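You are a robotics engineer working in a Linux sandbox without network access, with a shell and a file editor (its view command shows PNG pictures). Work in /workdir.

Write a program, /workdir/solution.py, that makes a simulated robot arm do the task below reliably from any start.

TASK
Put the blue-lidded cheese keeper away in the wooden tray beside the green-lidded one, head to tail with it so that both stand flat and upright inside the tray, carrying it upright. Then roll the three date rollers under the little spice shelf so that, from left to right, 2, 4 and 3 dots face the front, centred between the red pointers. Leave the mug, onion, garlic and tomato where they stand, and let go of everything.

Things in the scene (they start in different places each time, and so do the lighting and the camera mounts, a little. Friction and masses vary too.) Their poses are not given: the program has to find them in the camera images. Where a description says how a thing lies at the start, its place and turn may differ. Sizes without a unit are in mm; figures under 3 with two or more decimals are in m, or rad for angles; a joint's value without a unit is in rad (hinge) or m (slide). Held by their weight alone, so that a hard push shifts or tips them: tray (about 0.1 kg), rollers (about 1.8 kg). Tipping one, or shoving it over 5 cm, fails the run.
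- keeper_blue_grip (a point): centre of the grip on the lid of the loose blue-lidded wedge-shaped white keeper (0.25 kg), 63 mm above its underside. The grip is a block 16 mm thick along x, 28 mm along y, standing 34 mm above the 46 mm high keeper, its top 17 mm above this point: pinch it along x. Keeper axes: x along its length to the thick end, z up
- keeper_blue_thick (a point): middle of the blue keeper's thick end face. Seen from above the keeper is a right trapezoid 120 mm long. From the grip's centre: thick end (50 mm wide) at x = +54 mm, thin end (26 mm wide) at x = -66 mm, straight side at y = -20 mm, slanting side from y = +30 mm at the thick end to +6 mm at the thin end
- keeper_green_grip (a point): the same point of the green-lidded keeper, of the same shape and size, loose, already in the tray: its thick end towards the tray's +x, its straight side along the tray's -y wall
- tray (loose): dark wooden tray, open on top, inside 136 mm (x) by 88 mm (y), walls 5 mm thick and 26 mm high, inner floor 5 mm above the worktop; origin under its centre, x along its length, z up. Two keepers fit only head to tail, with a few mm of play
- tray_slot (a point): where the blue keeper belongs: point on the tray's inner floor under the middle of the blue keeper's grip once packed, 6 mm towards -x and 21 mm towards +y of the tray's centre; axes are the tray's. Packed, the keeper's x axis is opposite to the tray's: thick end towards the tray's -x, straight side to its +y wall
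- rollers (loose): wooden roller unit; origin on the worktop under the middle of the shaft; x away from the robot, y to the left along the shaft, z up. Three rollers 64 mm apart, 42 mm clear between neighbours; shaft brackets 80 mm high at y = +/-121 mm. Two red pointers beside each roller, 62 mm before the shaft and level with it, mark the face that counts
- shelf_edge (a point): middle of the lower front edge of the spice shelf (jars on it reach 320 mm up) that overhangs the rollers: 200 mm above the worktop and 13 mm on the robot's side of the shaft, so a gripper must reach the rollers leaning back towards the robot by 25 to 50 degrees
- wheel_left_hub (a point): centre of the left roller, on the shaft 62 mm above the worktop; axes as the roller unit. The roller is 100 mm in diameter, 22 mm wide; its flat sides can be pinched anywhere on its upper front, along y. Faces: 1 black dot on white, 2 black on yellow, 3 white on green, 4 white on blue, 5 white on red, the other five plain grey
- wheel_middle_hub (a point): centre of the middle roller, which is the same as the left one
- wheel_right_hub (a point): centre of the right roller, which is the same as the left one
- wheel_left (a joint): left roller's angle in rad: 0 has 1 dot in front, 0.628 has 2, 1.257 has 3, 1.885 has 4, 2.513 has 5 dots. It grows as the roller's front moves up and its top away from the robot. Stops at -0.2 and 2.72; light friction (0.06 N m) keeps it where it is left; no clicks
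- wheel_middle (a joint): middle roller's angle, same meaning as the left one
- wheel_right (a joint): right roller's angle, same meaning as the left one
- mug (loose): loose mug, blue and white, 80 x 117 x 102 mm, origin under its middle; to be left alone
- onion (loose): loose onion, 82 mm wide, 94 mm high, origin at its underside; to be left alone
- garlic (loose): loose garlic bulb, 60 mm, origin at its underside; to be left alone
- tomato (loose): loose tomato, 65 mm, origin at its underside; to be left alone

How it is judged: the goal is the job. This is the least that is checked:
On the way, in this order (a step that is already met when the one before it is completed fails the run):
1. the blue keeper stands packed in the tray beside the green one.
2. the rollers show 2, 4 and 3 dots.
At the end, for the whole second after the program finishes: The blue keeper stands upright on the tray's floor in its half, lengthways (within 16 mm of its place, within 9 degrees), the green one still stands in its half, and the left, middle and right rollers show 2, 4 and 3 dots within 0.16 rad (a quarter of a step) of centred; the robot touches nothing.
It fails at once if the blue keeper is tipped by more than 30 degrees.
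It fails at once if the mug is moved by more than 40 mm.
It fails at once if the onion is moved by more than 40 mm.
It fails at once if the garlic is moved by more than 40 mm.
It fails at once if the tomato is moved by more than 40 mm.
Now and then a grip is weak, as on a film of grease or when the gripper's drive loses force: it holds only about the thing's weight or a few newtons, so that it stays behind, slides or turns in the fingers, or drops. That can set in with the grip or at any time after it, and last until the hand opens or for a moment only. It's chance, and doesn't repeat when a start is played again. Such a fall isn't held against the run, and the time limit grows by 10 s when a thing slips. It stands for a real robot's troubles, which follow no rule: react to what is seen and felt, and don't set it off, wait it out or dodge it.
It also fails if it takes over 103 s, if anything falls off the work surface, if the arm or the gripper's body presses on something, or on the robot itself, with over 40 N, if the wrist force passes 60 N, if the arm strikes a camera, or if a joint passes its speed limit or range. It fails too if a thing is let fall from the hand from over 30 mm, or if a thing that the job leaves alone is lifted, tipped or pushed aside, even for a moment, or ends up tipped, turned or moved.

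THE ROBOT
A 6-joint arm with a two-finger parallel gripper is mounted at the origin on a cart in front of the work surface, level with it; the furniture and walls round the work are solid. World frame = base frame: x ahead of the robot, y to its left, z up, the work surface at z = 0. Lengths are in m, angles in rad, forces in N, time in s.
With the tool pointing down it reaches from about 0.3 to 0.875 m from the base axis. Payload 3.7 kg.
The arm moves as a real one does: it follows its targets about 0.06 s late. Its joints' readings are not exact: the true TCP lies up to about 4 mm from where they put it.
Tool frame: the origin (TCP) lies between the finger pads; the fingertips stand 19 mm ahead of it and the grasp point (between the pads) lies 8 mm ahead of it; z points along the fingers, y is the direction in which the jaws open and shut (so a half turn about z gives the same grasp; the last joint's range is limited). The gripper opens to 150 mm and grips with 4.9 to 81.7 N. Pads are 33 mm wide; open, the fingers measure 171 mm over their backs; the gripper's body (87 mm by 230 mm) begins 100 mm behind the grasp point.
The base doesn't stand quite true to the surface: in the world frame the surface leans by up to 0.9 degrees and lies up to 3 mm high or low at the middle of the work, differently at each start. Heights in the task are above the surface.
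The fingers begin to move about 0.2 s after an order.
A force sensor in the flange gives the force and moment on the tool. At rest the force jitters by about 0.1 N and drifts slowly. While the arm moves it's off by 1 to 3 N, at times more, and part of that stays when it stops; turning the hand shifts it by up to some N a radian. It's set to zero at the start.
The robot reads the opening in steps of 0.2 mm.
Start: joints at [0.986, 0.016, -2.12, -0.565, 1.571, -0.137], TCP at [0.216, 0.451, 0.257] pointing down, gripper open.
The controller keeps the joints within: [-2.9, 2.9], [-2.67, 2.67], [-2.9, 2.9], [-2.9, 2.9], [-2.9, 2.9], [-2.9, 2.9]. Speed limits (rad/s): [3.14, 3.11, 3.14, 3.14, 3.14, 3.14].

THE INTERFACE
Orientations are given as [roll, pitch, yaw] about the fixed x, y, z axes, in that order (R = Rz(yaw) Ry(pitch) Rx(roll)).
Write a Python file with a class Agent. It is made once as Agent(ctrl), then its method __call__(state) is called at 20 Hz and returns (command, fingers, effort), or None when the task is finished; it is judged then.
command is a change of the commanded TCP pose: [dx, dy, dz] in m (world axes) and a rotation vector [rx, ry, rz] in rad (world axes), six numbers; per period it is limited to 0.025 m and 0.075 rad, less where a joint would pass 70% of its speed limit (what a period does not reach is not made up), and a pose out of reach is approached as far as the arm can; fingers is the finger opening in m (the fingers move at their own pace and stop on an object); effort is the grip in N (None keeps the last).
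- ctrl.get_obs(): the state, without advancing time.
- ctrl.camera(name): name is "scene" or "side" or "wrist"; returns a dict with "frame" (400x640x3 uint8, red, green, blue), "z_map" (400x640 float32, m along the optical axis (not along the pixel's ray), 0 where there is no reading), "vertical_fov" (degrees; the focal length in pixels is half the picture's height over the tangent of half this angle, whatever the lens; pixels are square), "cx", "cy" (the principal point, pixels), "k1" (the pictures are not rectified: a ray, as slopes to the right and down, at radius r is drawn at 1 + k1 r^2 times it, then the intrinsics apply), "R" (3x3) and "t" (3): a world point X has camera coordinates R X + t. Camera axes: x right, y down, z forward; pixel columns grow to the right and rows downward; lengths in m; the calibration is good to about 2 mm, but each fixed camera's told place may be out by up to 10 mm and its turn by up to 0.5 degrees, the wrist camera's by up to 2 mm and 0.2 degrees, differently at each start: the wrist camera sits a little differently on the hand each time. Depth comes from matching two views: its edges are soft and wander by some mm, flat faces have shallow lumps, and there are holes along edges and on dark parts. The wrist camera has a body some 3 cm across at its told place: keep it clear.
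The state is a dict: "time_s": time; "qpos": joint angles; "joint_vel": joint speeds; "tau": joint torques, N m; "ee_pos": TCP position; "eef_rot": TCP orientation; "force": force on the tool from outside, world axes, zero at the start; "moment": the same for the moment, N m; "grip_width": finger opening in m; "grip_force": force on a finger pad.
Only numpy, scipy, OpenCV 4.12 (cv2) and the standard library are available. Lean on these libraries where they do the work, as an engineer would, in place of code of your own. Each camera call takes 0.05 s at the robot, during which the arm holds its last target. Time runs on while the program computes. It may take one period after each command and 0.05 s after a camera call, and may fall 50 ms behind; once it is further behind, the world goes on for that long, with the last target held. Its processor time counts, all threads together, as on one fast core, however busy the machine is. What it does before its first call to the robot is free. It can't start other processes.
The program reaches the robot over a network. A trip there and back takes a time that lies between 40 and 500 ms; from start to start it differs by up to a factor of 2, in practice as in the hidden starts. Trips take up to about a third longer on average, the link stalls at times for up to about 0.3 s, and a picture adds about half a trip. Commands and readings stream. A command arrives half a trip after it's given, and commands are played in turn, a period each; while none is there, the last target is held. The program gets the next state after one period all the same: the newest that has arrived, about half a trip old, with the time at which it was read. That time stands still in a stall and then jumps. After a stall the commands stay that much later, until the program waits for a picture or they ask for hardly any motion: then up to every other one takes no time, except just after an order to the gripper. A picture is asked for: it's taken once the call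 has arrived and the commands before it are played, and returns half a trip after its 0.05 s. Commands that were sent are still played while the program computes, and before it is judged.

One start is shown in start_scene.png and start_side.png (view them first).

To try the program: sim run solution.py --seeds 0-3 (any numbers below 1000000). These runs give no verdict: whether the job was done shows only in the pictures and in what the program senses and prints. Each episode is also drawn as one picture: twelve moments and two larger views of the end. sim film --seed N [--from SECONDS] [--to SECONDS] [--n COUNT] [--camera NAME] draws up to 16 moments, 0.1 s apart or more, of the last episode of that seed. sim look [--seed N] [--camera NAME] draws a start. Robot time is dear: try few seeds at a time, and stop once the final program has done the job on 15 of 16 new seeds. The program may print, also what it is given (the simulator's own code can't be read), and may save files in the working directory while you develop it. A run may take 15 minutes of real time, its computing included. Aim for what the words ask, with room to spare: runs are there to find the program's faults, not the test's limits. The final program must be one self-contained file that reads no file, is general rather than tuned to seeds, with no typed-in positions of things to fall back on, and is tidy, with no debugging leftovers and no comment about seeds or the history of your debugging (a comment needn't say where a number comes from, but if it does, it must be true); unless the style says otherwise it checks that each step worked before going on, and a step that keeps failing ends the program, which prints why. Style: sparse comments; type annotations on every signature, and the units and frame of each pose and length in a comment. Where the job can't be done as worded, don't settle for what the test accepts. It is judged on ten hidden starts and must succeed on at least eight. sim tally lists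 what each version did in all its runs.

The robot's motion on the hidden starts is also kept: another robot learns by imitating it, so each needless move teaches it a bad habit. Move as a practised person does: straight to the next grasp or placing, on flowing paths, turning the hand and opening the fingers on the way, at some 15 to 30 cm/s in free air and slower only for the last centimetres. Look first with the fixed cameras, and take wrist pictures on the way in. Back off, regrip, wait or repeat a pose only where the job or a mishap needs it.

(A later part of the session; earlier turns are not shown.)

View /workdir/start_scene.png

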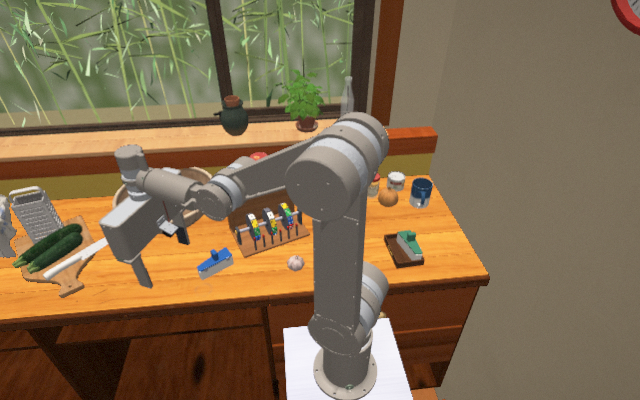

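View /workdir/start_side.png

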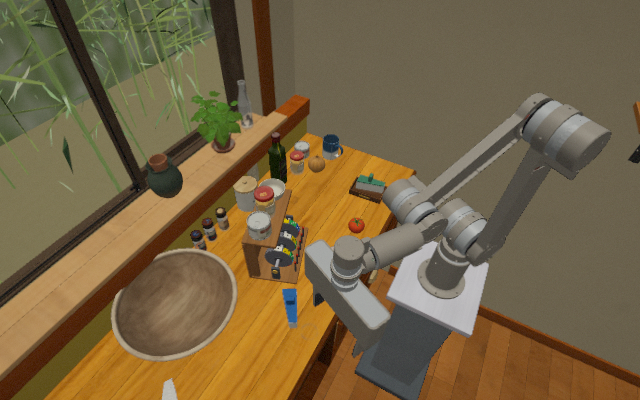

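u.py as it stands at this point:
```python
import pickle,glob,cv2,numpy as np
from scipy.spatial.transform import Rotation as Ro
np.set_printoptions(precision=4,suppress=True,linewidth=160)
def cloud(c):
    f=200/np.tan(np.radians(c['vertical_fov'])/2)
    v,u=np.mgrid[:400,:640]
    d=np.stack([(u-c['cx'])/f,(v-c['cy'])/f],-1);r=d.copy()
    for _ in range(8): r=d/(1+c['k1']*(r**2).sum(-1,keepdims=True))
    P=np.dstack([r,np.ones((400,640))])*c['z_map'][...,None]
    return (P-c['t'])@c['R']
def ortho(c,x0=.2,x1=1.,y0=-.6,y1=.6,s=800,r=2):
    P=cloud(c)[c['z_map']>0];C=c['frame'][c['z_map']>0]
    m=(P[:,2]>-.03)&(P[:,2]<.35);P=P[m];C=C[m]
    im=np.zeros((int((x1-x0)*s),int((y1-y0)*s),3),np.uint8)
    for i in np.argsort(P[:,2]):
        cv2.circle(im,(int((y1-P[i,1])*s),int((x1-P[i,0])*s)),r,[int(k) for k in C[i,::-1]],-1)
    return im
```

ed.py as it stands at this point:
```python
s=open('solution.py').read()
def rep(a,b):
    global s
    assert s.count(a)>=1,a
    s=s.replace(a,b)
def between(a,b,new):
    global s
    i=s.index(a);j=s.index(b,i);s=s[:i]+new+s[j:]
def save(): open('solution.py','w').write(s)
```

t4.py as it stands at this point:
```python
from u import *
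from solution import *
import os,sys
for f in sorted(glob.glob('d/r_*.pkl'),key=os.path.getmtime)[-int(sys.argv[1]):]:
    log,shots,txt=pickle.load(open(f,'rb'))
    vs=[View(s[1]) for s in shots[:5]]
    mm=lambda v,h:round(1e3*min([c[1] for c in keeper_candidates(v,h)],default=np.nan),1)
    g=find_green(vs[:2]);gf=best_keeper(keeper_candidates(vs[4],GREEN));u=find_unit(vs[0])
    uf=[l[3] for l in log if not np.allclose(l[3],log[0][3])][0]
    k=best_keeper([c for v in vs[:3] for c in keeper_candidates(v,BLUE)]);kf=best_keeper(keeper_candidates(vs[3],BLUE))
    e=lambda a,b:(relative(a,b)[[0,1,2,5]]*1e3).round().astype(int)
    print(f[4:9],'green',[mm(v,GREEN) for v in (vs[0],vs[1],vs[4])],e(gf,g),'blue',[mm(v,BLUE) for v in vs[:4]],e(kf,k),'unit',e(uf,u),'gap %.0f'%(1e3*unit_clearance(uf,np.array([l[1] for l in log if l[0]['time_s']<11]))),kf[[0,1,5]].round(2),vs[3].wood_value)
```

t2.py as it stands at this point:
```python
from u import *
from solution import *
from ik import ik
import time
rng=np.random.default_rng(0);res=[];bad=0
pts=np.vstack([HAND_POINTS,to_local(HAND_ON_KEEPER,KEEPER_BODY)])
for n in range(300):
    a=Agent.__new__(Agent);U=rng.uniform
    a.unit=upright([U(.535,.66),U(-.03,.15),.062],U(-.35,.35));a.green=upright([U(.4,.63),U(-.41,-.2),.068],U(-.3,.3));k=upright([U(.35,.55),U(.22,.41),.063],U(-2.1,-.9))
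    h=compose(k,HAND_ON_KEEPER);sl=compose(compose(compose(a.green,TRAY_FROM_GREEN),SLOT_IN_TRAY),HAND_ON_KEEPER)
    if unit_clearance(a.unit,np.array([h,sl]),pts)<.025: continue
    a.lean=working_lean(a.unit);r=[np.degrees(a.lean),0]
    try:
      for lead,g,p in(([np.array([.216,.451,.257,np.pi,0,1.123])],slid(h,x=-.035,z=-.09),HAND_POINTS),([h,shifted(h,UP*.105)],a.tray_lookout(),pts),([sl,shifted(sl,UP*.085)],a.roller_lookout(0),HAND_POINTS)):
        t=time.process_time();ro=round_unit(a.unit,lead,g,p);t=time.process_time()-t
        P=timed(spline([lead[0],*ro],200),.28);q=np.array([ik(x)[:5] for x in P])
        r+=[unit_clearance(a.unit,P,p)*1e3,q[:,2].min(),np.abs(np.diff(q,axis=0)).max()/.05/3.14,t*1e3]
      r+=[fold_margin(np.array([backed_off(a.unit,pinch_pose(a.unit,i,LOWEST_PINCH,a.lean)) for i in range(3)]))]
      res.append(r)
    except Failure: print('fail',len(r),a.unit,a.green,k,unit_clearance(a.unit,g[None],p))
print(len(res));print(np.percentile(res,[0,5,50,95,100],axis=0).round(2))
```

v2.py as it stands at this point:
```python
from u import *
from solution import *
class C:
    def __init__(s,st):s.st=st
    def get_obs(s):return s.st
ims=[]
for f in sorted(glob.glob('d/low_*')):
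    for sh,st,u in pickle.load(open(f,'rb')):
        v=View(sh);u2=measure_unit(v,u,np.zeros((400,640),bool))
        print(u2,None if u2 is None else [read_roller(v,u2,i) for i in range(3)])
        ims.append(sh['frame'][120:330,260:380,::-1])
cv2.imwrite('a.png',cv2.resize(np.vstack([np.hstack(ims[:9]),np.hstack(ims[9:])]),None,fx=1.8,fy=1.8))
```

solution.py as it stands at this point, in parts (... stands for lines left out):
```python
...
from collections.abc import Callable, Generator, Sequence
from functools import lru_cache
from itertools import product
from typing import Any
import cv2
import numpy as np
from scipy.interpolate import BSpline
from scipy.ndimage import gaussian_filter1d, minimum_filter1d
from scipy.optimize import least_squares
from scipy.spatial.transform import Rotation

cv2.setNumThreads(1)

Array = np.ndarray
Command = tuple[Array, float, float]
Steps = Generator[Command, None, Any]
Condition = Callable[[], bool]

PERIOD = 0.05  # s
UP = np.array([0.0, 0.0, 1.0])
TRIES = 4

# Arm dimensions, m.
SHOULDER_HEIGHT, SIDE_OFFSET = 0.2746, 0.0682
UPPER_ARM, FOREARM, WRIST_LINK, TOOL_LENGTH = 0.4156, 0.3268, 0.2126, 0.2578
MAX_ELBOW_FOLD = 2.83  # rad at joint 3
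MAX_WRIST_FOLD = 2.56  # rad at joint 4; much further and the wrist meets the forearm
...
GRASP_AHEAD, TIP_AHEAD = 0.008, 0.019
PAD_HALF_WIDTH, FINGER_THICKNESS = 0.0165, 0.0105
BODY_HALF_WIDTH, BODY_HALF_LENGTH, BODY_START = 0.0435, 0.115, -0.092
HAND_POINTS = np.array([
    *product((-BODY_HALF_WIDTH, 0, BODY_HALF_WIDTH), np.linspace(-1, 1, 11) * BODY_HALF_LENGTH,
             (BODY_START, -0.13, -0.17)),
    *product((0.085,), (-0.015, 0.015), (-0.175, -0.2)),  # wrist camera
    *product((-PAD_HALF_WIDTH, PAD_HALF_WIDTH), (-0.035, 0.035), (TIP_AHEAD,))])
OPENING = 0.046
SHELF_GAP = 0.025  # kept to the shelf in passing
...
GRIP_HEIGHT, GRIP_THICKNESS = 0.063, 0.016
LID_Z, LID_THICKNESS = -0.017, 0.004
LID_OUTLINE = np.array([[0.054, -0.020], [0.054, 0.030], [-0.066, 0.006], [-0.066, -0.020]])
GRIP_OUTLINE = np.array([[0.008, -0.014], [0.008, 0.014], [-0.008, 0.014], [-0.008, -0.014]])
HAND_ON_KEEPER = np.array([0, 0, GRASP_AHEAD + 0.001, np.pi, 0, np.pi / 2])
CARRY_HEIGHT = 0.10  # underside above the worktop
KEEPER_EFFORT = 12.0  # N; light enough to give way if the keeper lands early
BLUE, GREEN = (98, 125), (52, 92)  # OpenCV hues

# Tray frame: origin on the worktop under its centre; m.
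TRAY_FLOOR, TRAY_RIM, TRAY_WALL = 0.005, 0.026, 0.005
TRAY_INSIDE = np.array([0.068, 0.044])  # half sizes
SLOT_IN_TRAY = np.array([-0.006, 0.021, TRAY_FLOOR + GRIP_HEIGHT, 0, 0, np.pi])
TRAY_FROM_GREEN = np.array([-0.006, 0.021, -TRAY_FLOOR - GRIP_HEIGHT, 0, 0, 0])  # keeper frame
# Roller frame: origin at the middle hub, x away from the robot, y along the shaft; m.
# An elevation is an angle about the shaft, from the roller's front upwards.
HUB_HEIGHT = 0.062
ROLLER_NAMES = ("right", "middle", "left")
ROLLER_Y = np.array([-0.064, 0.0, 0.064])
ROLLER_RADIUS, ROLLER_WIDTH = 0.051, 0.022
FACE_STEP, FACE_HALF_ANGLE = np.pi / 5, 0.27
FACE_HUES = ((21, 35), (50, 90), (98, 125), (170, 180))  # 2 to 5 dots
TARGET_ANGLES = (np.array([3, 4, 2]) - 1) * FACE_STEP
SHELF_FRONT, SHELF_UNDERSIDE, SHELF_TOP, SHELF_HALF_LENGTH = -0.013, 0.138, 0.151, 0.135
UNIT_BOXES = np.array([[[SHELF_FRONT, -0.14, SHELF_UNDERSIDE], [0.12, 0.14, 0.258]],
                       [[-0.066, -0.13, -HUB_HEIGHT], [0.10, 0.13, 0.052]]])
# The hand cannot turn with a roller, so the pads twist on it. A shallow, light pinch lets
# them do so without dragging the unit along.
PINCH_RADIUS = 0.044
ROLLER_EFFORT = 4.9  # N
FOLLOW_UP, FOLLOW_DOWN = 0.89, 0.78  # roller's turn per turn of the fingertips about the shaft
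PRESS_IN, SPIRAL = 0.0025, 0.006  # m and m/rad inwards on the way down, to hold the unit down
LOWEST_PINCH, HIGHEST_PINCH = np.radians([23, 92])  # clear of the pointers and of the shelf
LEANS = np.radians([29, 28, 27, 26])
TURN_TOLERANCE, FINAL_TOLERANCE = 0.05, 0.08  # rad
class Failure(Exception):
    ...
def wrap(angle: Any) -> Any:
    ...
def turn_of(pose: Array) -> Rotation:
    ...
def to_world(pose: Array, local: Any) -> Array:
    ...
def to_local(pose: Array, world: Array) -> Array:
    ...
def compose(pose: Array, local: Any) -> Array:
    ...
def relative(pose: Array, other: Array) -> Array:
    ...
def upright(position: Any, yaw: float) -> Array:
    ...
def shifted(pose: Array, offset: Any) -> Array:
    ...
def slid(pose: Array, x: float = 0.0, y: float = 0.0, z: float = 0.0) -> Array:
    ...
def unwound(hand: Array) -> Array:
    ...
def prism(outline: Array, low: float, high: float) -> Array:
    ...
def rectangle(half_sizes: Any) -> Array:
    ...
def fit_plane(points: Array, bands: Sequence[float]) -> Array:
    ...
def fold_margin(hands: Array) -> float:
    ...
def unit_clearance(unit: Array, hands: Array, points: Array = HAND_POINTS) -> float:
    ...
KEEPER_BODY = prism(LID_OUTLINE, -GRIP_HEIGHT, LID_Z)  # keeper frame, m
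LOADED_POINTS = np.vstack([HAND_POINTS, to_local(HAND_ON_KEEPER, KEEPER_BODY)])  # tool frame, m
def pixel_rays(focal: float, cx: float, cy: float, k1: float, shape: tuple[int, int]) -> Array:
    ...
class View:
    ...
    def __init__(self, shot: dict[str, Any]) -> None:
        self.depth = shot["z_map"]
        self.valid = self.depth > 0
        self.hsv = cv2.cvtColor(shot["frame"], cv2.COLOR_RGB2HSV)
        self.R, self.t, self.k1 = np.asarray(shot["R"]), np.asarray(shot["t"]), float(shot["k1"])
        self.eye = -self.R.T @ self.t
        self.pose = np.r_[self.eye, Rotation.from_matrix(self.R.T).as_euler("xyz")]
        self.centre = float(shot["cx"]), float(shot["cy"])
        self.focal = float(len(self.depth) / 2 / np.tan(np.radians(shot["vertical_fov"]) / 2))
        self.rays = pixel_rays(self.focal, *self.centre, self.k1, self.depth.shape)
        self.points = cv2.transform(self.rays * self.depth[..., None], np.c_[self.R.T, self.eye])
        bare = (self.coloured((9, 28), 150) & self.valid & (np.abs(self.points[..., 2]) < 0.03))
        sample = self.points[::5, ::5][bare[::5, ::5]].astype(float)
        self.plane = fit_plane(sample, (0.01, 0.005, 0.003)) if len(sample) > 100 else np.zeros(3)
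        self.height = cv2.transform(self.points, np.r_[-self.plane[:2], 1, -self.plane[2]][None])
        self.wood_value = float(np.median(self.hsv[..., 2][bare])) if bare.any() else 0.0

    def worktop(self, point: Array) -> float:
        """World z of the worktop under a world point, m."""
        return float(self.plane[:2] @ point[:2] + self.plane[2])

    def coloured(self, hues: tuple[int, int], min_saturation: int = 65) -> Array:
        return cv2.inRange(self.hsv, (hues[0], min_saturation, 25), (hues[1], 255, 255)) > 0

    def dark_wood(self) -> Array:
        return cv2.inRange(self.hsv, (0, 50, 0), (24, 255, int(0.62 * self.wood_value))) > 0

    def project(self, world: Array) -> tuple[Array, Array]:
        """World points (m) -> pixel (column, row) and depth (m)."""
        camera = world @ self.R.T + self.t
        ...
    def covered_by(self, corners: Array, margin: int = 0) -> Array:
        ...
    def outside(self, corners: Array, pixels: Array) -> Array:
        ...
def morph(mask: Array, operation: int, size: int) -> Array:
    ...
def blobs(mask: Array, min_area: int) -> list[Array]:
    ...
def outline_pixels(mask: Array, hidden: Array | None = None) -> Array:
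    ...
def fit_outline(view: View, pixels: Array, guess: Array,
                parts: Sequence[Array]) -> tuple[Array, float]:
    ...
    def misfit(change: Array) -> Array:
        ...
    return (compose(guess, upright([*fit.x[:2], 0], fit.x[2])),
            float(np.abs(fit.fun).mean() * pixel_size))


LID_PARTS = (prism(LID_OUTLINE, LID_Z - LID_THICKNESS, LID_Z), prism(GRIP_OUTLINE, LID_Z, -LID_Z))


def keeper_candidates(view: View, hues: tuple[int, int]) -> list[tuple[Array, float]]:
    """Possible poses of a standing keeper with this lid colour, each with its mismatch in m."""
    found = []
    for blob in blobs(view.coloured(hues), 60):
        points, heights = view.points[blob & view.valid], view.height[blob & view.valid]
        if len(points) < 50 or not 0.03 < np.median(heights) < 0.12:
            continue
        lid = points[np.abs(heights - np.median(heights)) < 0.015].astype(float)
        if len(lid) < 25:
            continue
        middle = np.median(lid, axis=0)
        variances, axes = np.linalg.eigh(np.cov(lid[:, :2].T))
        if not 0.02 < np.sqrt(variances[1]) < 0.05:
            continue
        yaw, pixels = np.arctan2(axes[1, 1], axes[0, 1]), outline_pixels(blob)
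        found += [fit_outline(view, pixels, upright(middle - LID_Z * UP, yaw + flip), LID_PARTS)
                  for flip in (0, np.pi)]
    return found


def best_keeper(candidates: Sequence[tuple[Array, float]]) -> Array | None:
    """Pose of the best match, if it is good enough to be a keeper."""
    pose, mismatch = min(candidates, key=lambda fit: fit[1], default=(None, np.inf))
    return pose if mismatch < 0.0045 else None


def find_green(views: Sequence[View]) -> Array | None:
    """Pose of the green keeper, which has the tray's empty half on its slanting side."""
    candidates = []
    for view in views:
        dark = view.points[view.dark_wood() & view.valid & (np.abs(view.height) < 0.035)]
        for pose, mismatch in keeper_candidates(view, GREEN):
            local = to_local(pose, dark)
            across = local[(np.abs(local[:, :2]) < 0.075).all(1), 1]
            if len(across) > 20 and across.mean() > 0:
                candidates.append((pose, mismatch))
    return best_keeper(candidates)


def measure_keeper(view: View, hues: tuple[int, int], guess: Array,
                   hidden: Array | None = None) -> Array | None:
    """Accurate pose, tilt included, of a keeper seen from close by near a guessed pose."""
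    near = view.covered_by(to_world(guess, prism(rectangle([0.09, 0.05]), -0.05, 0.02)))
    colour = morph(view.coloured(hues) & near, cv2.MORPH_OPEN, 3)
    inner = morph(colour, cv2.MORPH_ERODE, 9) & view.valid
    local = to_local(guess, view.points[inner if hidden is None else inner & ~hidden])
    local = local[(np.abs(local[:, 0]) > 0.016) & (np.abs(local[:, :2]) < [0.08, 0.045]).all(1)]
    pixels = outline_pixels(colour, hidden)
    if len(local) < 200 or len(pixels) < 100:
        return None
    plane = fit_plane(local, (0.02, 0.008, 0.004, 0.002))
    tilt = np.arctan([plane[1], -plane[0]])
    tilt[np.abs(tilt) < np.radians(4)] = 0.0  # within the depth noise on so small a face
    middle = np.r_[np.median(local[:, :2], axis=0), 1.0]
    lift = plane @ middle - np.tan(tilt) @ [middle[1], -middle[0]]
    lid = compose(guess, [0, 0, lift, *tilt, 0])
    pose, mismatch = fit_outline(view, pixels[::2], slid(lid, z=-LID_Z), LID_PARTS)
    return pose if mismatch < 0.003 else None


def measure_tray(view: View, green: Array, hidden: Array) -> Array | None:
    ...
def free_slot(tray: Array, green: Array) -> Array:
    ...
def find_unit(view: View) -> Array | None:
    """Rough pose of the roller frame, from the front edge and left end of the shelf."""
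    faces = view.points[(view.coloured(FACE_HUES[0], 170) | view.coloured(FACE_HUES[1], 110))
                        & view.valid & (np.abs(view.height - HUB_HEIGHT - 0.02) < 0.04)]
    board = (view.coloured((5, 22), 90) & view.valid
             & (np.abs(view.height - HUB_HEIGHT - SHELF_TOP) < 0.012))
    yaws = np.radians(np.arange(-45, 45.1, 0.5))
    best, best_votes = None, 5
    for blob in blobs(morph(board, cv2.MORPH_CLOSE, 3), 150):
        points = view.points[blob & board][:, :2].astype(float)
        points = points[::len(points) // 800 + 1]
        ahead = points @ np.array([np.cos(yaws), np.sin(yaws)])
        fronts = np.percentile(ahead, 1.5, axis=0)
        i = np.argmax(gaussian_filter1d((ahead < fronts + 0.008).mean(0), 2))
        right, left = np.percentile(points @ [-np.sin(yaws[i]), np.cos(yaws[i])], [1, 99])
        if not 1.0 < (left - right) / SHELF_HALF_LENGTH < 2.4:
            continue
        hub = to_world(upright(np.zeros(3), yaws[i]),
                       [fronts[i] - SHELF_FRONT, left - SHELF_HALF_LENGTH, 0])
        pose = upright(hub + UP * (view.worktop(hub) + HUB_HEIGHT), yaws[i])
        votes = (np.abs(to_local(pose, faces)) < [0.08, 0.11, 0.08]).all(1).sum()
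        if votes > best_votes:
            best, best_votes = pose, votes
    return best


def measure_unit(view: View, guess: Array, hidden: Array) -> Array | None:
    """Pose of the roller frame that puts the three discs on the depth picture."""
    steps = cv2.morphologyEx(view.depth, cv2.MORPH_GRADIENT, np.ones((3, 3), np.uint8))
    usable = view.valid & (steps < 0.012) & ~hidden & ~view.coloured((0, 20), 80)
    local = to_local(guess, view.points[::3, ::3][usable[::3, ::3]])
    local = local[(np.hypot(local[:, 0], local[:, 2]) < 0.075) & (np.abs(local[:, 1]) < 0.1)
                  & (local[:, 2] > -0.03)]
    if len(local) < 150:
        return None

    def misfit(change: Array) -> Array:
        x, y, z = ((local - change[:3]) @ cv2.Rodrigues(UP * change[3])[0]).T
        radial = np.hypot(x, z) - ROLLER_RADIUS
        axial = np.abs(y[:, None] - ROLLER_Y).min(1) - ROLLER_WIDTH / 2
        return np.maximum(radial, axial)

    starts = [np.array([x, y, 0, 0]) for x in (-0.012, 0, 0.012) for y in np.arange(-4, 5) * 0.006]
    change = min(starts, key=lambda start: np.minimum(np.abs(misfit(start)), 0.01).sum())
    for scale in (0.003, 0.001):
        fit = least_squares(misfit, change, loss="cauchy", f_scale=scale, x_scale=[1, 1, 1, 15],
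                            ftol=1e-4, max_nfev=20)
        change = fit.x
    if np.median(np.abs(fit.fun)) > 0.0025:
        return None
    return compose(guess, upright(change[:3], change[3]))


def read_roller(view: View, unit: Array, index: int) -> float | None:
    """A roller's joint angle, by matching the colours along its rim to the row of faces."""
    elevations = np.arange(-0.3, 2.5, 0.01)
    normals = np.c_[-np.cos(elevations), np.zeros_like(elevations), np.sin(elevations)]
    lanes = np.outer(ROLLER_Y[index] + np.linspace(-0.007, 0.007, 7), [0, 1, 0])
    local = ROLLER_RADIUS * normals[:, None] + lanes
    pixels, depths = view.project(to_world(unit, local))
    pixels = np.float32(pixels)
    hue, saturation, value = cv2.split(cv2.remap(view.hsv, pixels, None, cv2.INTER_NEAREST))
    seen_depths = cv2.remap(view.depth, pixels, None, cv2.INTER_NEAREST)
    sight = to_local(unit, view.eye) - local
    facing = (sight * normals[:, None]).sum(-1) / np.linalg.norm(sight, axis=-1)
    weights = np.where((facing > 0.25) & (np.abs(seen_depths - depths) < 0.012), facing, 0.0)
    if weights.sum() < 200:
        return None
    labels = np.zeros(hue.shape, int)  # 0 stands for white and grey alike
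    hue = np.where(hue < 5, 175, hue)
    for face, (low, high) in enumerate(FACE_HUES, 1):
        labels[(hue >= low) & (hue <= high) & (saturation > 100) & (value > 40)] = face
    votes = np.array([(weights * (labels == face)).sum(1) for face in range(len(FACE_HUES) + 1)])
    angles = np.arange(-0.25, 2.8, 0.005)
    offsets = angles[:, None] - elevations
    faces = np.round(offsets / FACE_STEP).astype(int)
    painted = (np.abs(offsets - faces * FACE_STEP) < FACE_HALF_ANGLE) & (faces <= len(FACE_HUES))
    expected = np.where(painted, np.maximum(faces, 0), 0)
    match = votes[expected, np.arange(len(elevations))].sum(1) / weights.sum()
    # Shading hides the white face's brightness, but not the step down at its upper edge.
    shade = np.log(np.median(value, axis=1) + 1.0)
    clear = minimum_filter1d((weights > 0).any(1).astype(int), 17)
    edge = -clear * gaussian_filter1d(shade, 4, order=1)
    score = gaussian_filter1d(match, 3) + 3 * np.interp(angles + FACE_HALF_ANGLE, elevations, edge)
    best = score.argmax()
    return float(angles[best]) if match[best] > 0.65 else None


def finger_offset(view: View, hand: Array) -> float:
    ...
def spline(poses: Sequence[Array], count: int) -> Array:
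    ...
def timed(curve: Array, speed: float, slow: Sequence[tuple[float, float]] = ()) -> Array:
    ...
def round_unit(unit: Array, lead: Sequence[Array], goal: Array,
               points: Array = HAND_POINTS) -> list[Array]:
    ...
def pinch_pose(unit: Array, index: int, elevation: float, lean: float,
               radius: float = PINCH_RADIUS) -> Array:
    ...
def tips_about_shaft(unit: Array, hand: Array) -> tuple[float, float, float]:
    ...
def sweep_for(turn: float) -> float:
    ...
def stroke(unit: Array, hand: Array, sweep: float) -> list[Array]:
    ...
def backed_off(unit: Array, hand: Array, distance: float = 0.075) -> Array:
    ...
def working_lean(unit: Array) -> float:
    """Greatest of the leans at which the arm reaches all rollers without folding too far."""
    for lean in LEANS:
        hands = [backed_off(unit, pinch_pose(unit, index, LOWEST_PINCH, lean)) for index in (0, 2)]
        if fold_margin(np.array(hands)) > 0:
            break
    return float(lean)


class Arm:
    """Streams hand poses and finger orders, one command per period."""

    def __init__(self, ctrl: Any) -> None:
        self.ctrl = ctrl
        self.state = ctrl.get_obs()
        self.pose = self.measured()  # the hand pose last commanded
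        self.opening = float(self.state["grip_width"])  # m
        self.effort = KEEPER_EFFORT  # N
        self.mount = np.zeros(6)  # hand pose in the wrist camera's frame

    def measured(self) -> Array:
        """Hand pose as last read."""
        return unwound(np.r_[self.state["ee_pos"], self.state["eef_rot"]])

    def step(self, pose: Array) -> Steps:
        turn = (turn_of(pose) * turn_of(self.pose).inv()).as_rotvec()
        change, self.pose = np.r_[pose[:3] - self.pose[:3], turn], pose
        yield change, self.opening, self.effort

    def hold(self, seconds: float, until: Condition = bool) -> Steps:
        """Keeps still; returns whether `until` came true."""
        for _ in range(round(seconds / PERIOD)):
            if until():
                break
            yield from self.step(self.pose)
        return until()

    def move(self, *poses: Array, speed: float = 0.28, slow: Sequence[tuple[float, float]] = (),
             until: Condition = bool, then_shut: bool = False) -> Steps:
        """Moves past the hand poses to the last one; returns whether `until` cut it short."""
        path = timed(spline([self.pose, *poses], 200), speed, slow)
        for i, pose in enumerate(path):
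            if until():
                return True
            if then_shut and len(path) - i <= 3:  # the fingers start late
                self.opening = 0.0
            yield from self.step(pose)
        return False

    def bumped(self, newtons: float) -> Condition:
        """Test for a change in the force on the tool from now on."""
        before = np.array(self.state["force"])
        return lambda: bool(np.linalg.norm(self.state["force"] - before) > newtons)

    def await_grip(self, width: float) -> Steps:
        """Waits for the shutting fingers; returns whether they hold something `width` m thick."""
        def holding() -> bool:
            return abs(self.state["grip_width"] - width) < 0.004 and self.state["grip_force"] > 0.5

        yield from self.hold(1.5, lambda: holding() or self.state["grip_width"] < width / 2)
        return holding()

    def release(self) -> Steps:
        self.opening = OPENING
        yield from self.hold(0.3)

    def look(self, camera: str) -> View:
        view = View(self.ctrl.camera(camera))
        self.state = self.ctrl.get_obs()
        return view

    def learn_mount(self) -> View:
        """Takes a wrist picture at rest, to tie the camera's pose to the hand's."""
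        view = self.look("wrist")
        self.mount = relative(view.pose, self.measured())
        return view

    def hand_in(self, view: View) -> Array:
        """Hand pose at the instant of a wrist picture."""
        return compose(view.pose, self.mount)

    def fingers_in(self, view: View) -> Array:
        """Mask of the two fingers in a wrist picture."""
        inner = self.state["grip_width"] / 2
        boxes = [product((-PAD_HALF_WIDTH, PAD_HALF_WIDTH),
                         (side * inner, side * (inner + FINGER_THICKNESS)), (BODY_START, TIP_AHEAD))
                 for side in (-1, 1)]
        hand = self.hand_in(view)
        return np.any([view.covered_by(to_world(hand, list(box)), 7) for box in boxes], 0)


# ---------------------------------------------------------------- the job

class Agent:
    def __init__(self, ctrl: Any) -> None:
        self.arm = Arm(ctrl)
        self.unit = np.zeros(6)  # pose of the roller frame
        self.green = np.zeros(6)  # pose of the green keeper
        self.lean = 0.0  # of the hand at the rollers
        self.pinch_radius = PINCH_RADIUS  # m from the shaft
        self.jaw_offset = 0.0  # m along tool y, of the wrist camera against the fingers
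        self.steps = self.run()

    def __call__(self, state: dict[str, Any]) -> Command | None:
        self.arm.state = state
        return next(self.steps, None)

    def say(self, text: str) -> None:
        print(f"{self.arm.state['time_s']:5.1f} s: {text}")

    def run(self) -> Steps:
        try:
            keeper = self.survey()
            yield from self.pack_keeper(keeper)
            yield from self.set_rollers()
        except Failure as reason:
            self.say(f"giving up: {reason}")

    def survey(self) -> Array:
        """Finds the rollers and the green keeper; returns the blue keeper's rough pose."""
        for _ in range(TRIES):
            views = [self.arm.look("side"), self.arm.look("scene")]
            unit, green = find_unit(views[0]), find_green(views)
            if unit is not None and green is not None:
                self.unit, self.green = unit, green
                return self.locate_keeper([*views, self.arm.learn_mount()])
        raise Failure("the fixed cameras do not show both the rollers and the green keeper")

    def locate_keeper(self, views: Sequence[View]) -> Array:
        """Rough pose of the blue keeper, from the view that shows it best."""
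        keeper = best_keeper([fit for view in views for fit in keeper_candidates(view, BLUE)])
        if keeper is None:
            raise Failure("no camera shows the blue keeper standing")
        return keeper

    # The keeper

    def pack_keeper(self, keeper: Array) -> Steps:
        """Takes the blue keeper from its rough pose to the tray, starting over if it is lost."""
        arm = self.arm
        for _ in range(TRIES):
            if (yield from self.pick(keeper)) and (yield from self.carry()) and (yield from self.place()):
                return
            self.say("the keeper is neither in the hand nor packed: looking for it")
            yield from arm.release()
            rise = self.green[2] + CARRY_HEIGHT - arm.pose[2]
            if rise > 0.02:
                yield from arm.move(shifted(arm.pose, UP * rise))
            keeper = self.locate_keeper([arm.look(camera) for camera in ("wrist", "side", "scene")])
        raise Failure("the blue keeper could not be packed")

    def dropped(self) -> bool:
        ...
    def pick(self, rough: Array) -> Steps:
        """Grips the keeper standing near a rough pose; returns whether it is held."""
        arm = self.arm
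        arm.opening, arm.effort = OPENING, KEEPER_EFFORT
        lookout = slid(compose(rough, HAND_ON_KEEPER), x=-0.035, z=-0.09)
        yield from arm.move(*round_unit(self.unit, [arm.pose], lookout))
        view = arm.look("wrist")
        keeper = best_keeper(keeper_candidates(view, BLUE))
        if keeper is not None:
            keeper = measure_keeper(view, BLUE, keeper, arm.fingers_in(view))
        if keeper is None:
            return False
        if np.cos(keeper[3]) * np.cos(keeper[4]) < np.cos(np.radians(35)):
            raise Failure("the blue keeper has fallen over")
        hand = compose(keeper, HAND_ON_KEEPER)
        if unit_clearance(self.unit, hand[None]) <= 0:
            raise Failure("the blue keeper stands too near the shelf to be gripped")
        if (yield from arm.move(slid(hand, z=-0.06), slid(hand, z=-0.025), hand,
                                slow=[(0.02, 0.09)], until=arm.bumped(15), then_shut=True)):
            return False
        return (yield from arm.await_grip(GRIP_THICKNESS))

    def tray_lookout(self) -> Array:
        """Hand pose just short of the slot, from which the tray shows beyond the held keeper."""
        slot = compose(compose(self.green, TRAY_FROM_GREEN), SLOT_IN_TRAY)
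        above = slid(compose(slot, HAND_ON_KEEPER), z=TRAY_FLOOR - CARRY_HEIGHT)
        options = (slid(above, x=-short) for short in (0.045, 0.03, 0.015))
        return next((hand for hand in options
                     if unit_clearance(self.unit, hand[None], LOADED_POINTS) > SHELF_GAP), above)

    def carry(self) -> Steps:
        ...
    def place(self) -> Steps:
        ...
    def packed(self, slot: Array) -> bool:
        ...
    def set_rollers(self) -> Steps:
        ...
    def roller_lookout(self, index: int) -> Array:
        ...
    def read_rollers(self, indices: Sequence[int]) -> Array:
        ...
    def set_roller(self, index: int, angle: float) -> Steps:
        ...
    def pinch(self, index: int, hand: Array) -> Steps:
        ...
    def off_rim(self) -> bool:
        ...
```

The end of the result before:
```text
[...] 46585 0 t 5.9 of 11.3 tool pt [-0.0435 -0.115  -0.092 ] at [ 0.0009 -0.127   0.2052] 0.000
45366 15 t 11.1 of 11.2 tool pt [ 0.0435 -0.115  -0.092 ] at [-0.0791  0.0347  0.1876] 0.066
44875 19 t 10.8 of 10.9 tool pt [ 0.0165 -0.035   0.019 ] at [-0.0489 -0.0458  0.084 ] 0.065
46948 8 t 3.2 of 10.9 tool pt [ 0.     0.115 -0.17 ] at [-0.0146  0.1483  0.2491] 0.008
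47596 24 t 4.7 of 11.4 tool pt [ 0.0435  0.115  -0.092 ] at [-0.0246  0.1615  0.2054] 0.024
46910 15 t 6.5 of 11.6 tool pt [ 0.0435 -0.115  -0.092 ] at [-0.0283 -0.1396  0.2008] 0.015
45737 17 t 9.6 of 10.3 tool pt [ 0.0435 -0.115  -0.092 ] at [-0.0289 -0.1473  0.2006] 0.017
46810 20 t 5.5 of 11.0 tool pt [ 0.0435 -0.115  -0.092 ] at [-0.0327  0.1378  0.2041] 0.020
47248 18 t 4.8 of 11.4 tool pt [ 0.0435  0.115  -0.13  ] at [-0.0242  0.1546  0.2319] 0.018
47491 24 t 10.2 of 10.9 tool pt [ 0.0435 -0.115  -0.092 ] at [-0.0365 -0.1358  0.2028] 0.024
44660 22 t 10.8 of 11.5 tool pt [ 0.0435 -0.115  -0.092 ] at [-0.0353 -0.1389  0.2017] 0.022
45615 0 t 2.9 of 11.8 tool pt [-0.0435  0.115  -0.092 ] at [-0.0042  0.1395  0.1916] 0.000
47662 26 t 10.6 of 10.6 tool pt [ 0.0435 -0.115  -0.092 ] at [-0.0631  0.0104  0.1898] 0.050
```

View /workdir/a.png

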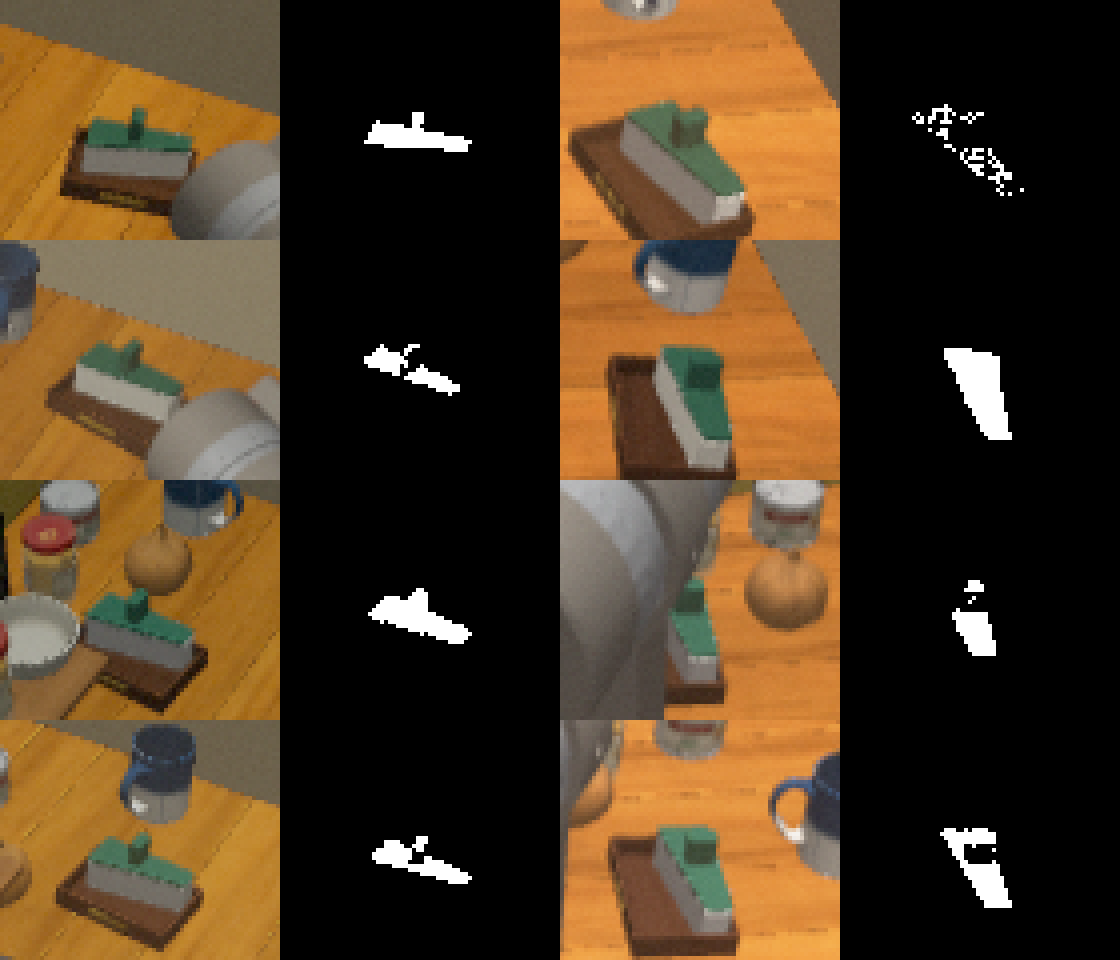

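```bash
cd /workdir; cat > t6.py <<'E'
from u import *
from solution import *
import os,sys
im=np.zeros((600,1600,3),np.uint8)+50
for f in sorted(glob.glob('d/r_*.pkl'),key=os.path.getmtime)[-15:]:
    log,shots,txt=pickle.load(open(f,'rb'))
    i=next(i for i,l in enumerate(log) if not np.allclose(l[3],log[0][3]));uf=log[i][3]
    s=View(shots[0][1]);u=find_unit(s);ks=best_keeper(keeper_candidates(s,BLUE));kf=best_keeper(keeper_candidates(View(shots[3][1]),BLUE))
    u2=shifted(u,kf[:3]-ks[:3]) if ks is not None else u
    w=View(shots[6][1]);P=to_local(uf,w.points[w.valid&w.coloured((5,20),80)]);b=P[(np.abs(P[:,2]-.147)<.007)]
    print(f[4:9],(relative(uf,u)[:3]*1e3).round(),(relative(uf,u2)[:3]*1e3).round(),np.percentile(b[:,:2],.3,axis=0))
    g=cv2.morphologyEx(s.depth,cv2.MORPH_GRADIENT,np.ones((3,3)))<.02
    P=to_local(u,s.points[s.valid&g]);C=shots[0][1]['frame'][s.valid&g][:,::-1];m=(np.abs(P[:,:2])<.18).all(1)&(P[:,2]>.16)&(P[:,2]<.28)
    for a,b,ou,ov in((1,0,400,400),(1,2,1200,590)): im[(ov-P[m,b]*2000).astype(int).clip(0,599),(ou-P[m,a]*2000).astype(int)]=C[m]
for y in(-.135,-.1,0,.1,.135):
    for o in(400,1200):cv2.line(im,(int(o-y*2000),0),(int(o-y*2000),600),(0,255,0))
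for x in(-.013,0,.02):cv2.line(im,(0,int(400-x*2000)),(800,int(400-x*2000)),(0,255,0))
for z in(.151,.2,.258):cv2.line(im,(800,int(590-z*2000)),(1600,int(590-z*2000)),(0,255,0))
cv2.imwrite('a.png',im)
E
python3 t6.py
```

View /workdir/a.png

```text
45705 [ 0. -7.  3.] [ 0. -5.  3.] [-0.016  -0.1299]
47413 [-1. -2. -4.] [ 3. -4.  0.] [-0.014  -0.1306]
46585 [5. 1. 3.] [ 4. -6.  3.] [-0.0126 -0.1291]
45366 [ 4. -7. -9.] [ 7. -4. -1.] [-0.0128 -0.1283]
44875 [ 1.  2. -3.] [ 4. -6.  1.] [-0.0153 -0.1294]
46948 [  7.   3. -19.] [ 9. -8. -2.] [-0.0129 -0.1284]
47596 [  2. -15.  -4.] [ 4. -4.  2.] [-0.0134 -0.128 ]
46910 [15.  0.  1.] [ 6. -5.  1.] [-0.015  -0.1284]
45737 [ 2.  9. -4.] [ 3. -3. -1.] [-0.0125 -0.1281]
46810 [11. -2. -3.] [ 7. -3.  1.] [-0.076  -0.1289]
47248 [-5. -9. -3.] [ 6. -8. -1.] [-0.0131 -0.1304]
47491 [1. 6. 2.] [ 2. -1.  0.] [-0.0153 -0.1282]
44660 [ -3. -12.  -0.] [ 4. -6.  0.] [-0.0147 -0.1308]
45615 [13. -8. -1.] [ 5. -6. -0.] [-0.0679 -0.128 ]
47662 [ -1.  -1. -10.] [ 4. -4.  1.] [-0.0144 -0.1289]
```

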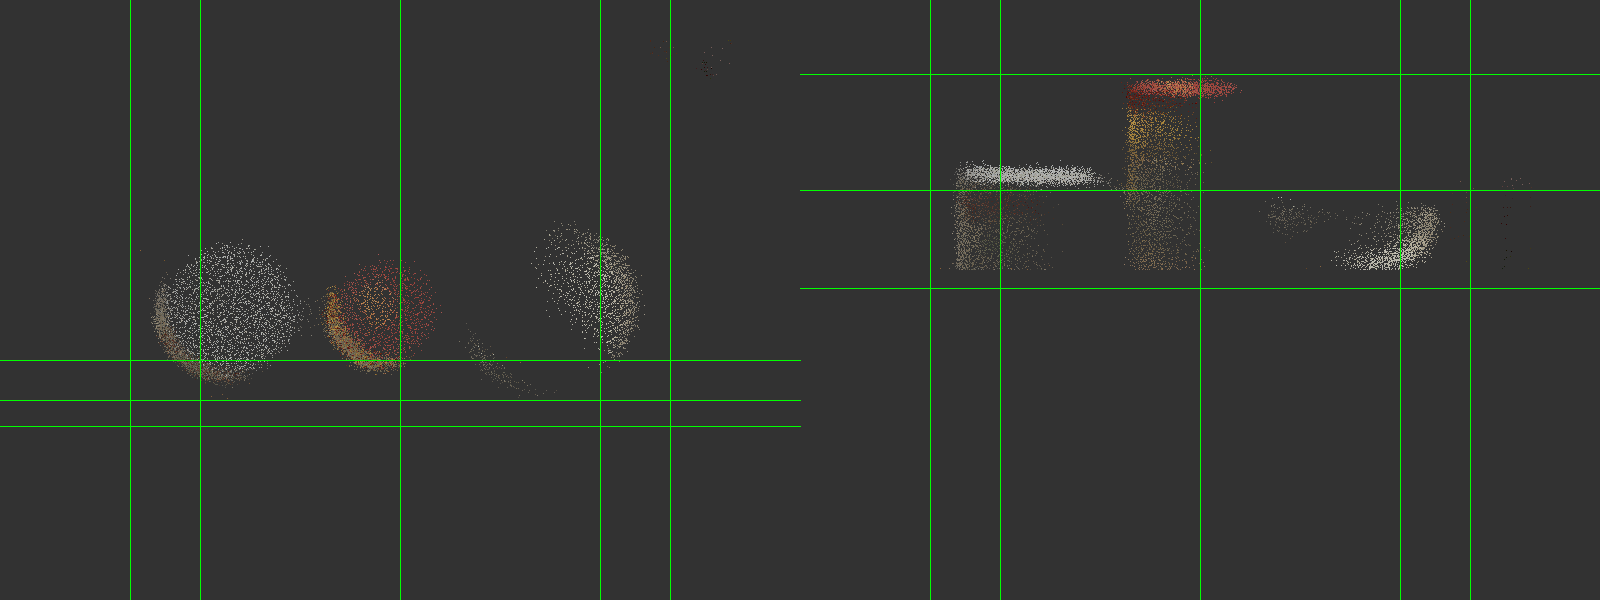

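```bash
cd /workdir; python3 - <<'E'
from ed import *
rep("0.151, 0.135","0.151, 0.130")
between("UNIT_BOXES = ","# The hand cannot",'''UNIT_BOXES = np.array([  # opposite corners
    [[SHELF_FRONT, -0.131, SHELF_UNDERSIDE], [0.11, 0.131, 0.175]],  # shelf board
    [[0.002, -0.123, SHELF_TOP], [0.11, 0.123, 0.258]],  # jars
    [[0.055, -0.131, -HUB_HEIGHT], [0.11, 0.131, SHELF_UNDERSIDE]],  # back and posts
    [[-0.066, -0.131, -HUB_HEIGHT], [0.055, 0.131, 0.052]]])  # rollers and pointers
''')
rep("[fronts[i] - SHELF_FRONT, left - SHELF_HALF_LENGTH, 0])","[fronts[i] - rounding - SHELF_FRONT, left - SHELF_HALF_LENGTH, 0])")
rep("    yaws = np.radians(np.arange(-45, 45.1, 0.5))\n","    yaws = np.radians(np.arange(-45, 45.1, 0.5))\n    rounding = 0.004  # m; the board's top ends this far short of its front\n")
rep("BLUE, GREEN = (98, 125), (52, 92)  # OpenCV hues","BLUE, GREEN = (98, 125, 65), (38, 92, 40)")
rep("Condition = Callable[[], bool]\n","Condition = Callable[[], bool]\nColour = tuple[int, int, int]  # lowest and highest OpenCV hue, least saturation\n")
rep("FACE_HUES = ((21, 35), (50, 90), (98, 125), (170, 180))  # 2 to 5 dots","FACE_COLOURS = ((21, 35, 150), (45, 90, 90), (98, 125, 90), (170, 180, 100))  # 2 to 5 dots\nWORKTOP, SHELF_WOOD, ANY_WOOD = (9, 28, 150), (5, 22, 90), (0, 20, 80)")
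rep("self.coloured((9, 28), 150)","self.coloured(WORKTOP)")
rep("(view.coloured(FACE_HUES[0], 170) | view.coloured(FACE_HUES[1], 110))","(view.coloured(FACE_COLOURS[0]) | view.coloured(FACE_COLOURS[1]))")
rep("view.coloured((5, 22), 90)","view.coloured(SHELF_WOOD)")
rep("view.coloured((0, 20), 80)","view.coloured(ANY_WOOD)")
rep("""    for face, (low, high) in enumerate(FACE_HUES, 1):
        labels[(hue >= low) & (hue <= high) & (saturation > 100) & (value > 40)] = face""","""    for face, (low, high, least) in enumerate(FACE_COLOURS, 1):
        labels[(hue >= low) & (hue <= high) & (saturation > least) & (value > 40)] = face""")
rep("FACE_HUES","FACE_COLOURS")
between("    def coloured(","    def dark_wood",'''    def coloured(self, colour: Colour) -> Array:
        low, high, saturation = colour
        return cv2.inRange(self.hsv, (low, saturation, 25), (high, 255, 255)) > 0

''')
rep("hues: tuple[int, int]","colour: Colour")
rep("blobs(view.coloured(hues), 60)","blobs(view.coloured(colour), 60)")
rep("    colour = morph(view.coloured(hues) & near, cv2.MORPH_OPEN, 3)\n    inner = morph(colour,","    mask = morph(view.coloured(colour) & near, cv2.MORPH_OPEN, 3)\n    inner = morph(mask,")
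rep("outline_pixels(colour, hidden)","outline_pixels(mask, hidden)")
between("def best_keeper","def find_green",'''def best_keeper(candidates: Sequence[tuple[Array, float]], limit: float = 0.007) -> Array | None:
    """Pose of the best match, if its mismatch is under the limit (m)."""
    pose, mismatch = min(candidates, key=lambda fit: fit[1], default=(None, np.inf))
    return pose if mismatch < limit else None


''')
between("            views = [self.arm.look(\"side\")","    # The keeper\n",'''            side, scene = self.arm.look("side"), self.arm.look("scene")
            unit, green = find_unit(side), find_green([side, scene])
            if unit is not None and green is not None:
                self.unit, self.green = unit, green
                fits = [keeper_candidates(view, BLUE) for view in (side, scene, self.arm.learn_mount())]
                self.landmark = best_keeper(fits[0], 0.003)
                keeper = best_keeper(sum(fits, []))
                if keeper is not None:
                    return keeper
        raise Failure("the cameras do not show the rollers and both keepers")

    def relocate_keeper(self) -> Array:
        """Rough pose of the blue keeper after a mishap."""
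        for _ in range(2):
            views = [self.arm.look(camera) for camera in ("wrist", "side", "scene")]
            keeper = best_keeper([fit for view in views for fit in keeper_candidates(view, BLUE)])
            if keeper is not None:
                return keeper
        raise Failure("no camera shows the blue keeper standing")

    def correct_unit(self, keeper: Array) -> None:
        """Takes the side camera's error, as seen at the keeper's true pose, out of the unit's."""
        if self.landmark is not None and np.linalg.norm(keeper[:3] - self.landmark[:3]) < 0.03:
            self.unit = shifted(self.unit, keeper[:3] - self.landmark[:3])
        self.landmark = None

    def short_of(self, hand: Array, distance: float, points: Array = HAND_POINTS) -> Array:
        """Hand pose drawn back by up to `distance` m, so that the camera sees past the fingers."""
        options = (slid(hand, x=-share * distance) for share in (1, 2 / 3, 1 / 3))
        return next((option for option in options
                     if unit_clearance(self.unit, option[None], points) > SHELF_GAP), hand)

''')
rep("""            keeper = self.locate_keeper([arm.look(camera) for camera in ("wrist", "side", "scene")])""","            keeper = self.relocate_keeper()")
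rep("lookout = slid(compose(rough, HAND_ON_KEEPER), x=-0.035, z=-0.09)","lookout = self.short_of(slid(compose(rough, HAND_ON_KEEPER), z=-0.09), 0.035)")
between("        options = (slid(above, x=-short)","    def carry","        return self.short_of(above, 0.045, LOADED_POINTS)\n\n")
rep("        hand = compose(keeper, HAND_ON_KEEPER)\n","        self.correct_unit(keeper)\n        hand = compose(keeper, HAND_ON_KEEPER)\n")
rep("        self.lean = 0.0 ","        self.landmark: Array | None = None  # pose of the blue keeper as the side camera saw it\n        self.lean = 0.0 ")
save()
E
python3 t4.py 15; OMP_NUM_THREADS=1 python3 t2.py; python3 v2.py | cut -c55-; cat > t7.py <<'E'
from u import *
from solution import *
import os,sys
class C:
    def __init__(s,st):s.st=st
    def get_obs(s):return s.st
for f in sorted(glob.glob('d/r_*.pkl'),key=os.path.getmtime)[-15:]:
    log,shots,txt=pickle.load(open(f,'rb'))
    v=View(shots[4][1]);g=measure_keeper(v,GREEN,best_keeper(keeper_candidates(v,GREEN)));t=measure_tray(v,g,np.zeros((400,640),bool))
    w=View(shots[-1][1]);u=measure_unit(w,log[-1][3],np.zeros((400,640),bool))
    print((relative(t,g)[[0,1,5]]*1e3).round(1),np.round([read_roller(w,u,i) for i in(2,1,0)],2),txt[-2][-22:])
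E
python3 t7.py
```

```text
45705 green [1.5, 1.2, 0.3] [ 1  6 -2  7] blue [1.0, 1.4, 0.8, 0.5] [ 1 -2 -1  6] unit [-4 -2  3 19] gap 27 [ 0.53  0.36 -1.02] 162.0
47413 green [1.3, 1.2, 0.2] [ 1  5  1 16] blue [1.0, 1.3, 1.0, 0.5] [-1 -2  0 -3] unit [ -5   3  -4 -12] gap 16 [ 0.43  0.39 -0.96] 171.0
46585 green [1.3, nan, 0.3] [ 1 10  2 14] blue [1.1, 1.7, 1.4, 0.8] [-6  5  0  8] unit [ 1  6  3 12] gap 8 [ 0.43  0.38 -1.08] 167.0
45366 green [1.5, 1.7, 0.3] [  3   1 -10  34] blue [1.8, 2.8, 2.5, 0.6] [ 3 -2 -8 17] unit [ 0 -2 -9 17] gap 12 [ 0.37  0.36 -1.73] 179.0
44875 green [1.8, 1.5, 0.3] [-7  3 -9  2] blue [1.1, 1.6, 1.2, 0.6] [-8  0 -4  3] unit [-3  7 -3 14] gap 16 [ 0.44  0.39 -1.18] 157.0
46948 green [1.5, 1.6, 0.4] [  8   8 -20  18] blue [1.1, 1.3, 0.8, 0.8] [ 1 -1 -1  3] unit [  3   8 -19  15] gap 1 [ 0.52  0.29 -1.1 ] 162.0
47596 green [2.4, 3.7, 0.2] [ -1 -10  -2  41] blue [1.5, 2.8, 1.8, 0.7] [ 9 -7 -6 10] unit [ -2 -10  -4  -4] gap 33 [ 0.49  0.42 -1.14] 157.0
46910 green [2.1, 1.6, 0.3] [-2 -1 -6 14] blue [1.9, 1.5, 1.4, 0.7] [2 1 0 4] unit [11  5  1 19] gap 30 [ 0.44  0.43 -1.57] 152.0
45737 green [2.6, 1.9, 0.2] [-5  7  7 37] blue [4.4, 2.1, 1.1, 0.6] [ 4 -2 -1  7] unit [-2 14 -4 11] gap 0 [ 0.51  0.29 -1.33] 148.0
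46810 green [1.5, 2.7, 0.5] [12  1 -3 23] blue [1.4, 3.2, 4.8, 0.8] [-1  4 -5 11] unit [ 7  3 -4 21] gap 17 [ 0.47  0.38 -1.68] 149.0
47248 green [1.3, 1.3, 0.2] [-3 -1  3 16] blue [1.4, 1.4, nan, 0.6] [ -1  -2   0 -14] unit [-9 -4 -3 16] gap 27 [ 0.58  0.33 -1.07] 158.0
47491 green [1.2, 1.4, 0.2] [ 3 13  4  7] blue [1.3, 1.4, 1.8, 0.6] [-7 -2  2 19] unit [-3 11  2  8] gap 24 [ 0.48  0.28 -1.65] 149.0
44660 green [1.6, 1.4, 0.3] [-1 15  3  9] blue [1.2, 1.8, 1.8, 0.6] [ 6 -7 -1 10] unit [-7 -7  0 13] gap 33 [ 0.44  0.33 -1.68] 155.0
45615 green [1.3, 1.5, 0.4] [10 -8 -2 16] blue [1.0, 1.2, nan, 0.6] [ 7  5  0 20] unit [ 9 -3 -1 23] gap 16 [ 0.57  0.31 -0.99] 155.0
47662 green [1.3, 1.3, 0.2] [-5  7 -9 29] blue [1.1, 1.6, 2.0, 0.8] [ -2  -5 -10   3] unit [ -5   4 -10  -3] gap 14 [ 0.47  0.31 -1.75] 153.0
fail 6 [ 0.5365  0.0569  0.062   0.      0.     -0.2221] [ 0.6235 -0.2215  0.068   0.      0.      0.2764] [ 0.4708  0.3179  0.063   0.      0.     -1.1007] 0.030711134811447063
238
[[ 27.     0.    33.01  -2.55   0.08   1.04   8.92  -2.77   0.2    1.07  14.17  -2.84   0.25   1.28  -0.01]
 [ 28.     0.    66.48  -2.5    0.09   1.24  23.69  -2.7    0.22   1.56  17.98  -2.82   0.27   1.66   0.02]
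 [ 29.     0.   155.29  -2.25   0.15   2.05  31.58  -2.52   0.27  20.45  22.86  -2.59   0.35  13.32   0.25]
 [ 29.     0.   257.16  -2.12   0.19   2.46  78.84  -2.35   0.4   74.45  23.54  -2.41   0.46  57.56   0.39]
 [ 29.     0.   307.02  -2.12   0.21   2.97 161.43  -2.3    0.44  91.12  24.25  -2.36   0.56  85.43   0.44]]
20000000000002, 0.9800000000000011, 1.3800000000000014]
25000000000002, 0.975000000000001, 1.3800000000000014]
200000000000017, 0.9800000000000011, 1.3800000000000014]
300000000000016, 0.9700000000000011, 1.3800000000000014]
600000000000014, 0.9800000000000011, 1.3800000000000014]
700000000000013, 0.9800000000000011, 1.3850000000000016]
700000000000011, 0.9800000000000011, 1.3800000000000014]
000000000000009, 0.9800000000000011, 1.3800000000000014]
600000000000008, 0.9800000000000011, 1.3800000000000014]
75000000000002, 1.3100000000000014, 1.5900000000000016]
800000000000022, 1.3000000000000014, 1.5900000000000016]
600000000000016, 1.3000000000000014, 1.5950000000000015]
400000000000016, 1.3050000000000015, 1.5950000000000015]
500000000000014, 1.3000000000000014, 1.5900000000000016]
600000000000013, 1.3100000000000014, 1.6000000000000016]
600000000000011, 1.3050000000000015, 1.5900000000000016]
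700000000000009, 1.3000000000000014, 1.5900000000000016]
800000000000007, 1.3050000000000015, 1.5900000000000016]
[  7.2 -21.1  -4.9] [0.62 1.84 1.25] t [0.62 1.84 1.25] rad
[  2.3 -20.7  -1.9] [0.63 1.85 1.25] t [0.63 1.85 1.26] rad
[  7.9 -21.    0.6] [0.62 1.88 1.27] t [0.62 1.88 1.27] rad
[  3.5 -20.9   0.7] [0.64 1.86 1.25] t [0.64 1.86 1.25] rad
[  8.  -20.7  -5.5] [0.63 1.91 1.29] t [0.63 1.91 1.3 ] rad
[  2.4 -20.1   5.2] [0.67 1.86 1.29] t [0.67 1.86 1.29] rad
[  2.8 -22.3   5.3] [0.66 1.88 1.27] t [0.66 1.88 1.28] rad
[  8.5 -21.1   4.1] [0.67 1.9  1.29] t [0.67 1.9  1.29] rad
[  5.5 -20.7   0.5] [0.62 1.9  1.29] t [0.62 1.9  1.29] rad
[  2.6 -21.4   7.6] [0.64 1.9  1.27] t [0.64 1.9  1.27] rad
[  8.5 -21.8  -3.7] [0.65 1.89 1.27] t [0.65 1.89 1.28] rad
[  8.7 -20.3   0. ] [0.66 1.88 1.26] t [0.66 1.88 1.26] rad
[  4.4 -21.6  -6.1] [0.6  1.91 1.25] t [0.6  1.91 1.25] rad
[  3.5 -21.1   1.1] [0.65 1.9  1.27] t [0.65 1.9  1.27] rad
[  5.8 -20.8   7.5] [0.63 1.89 1.27] t [0.63 1.89 1.27] rad
```

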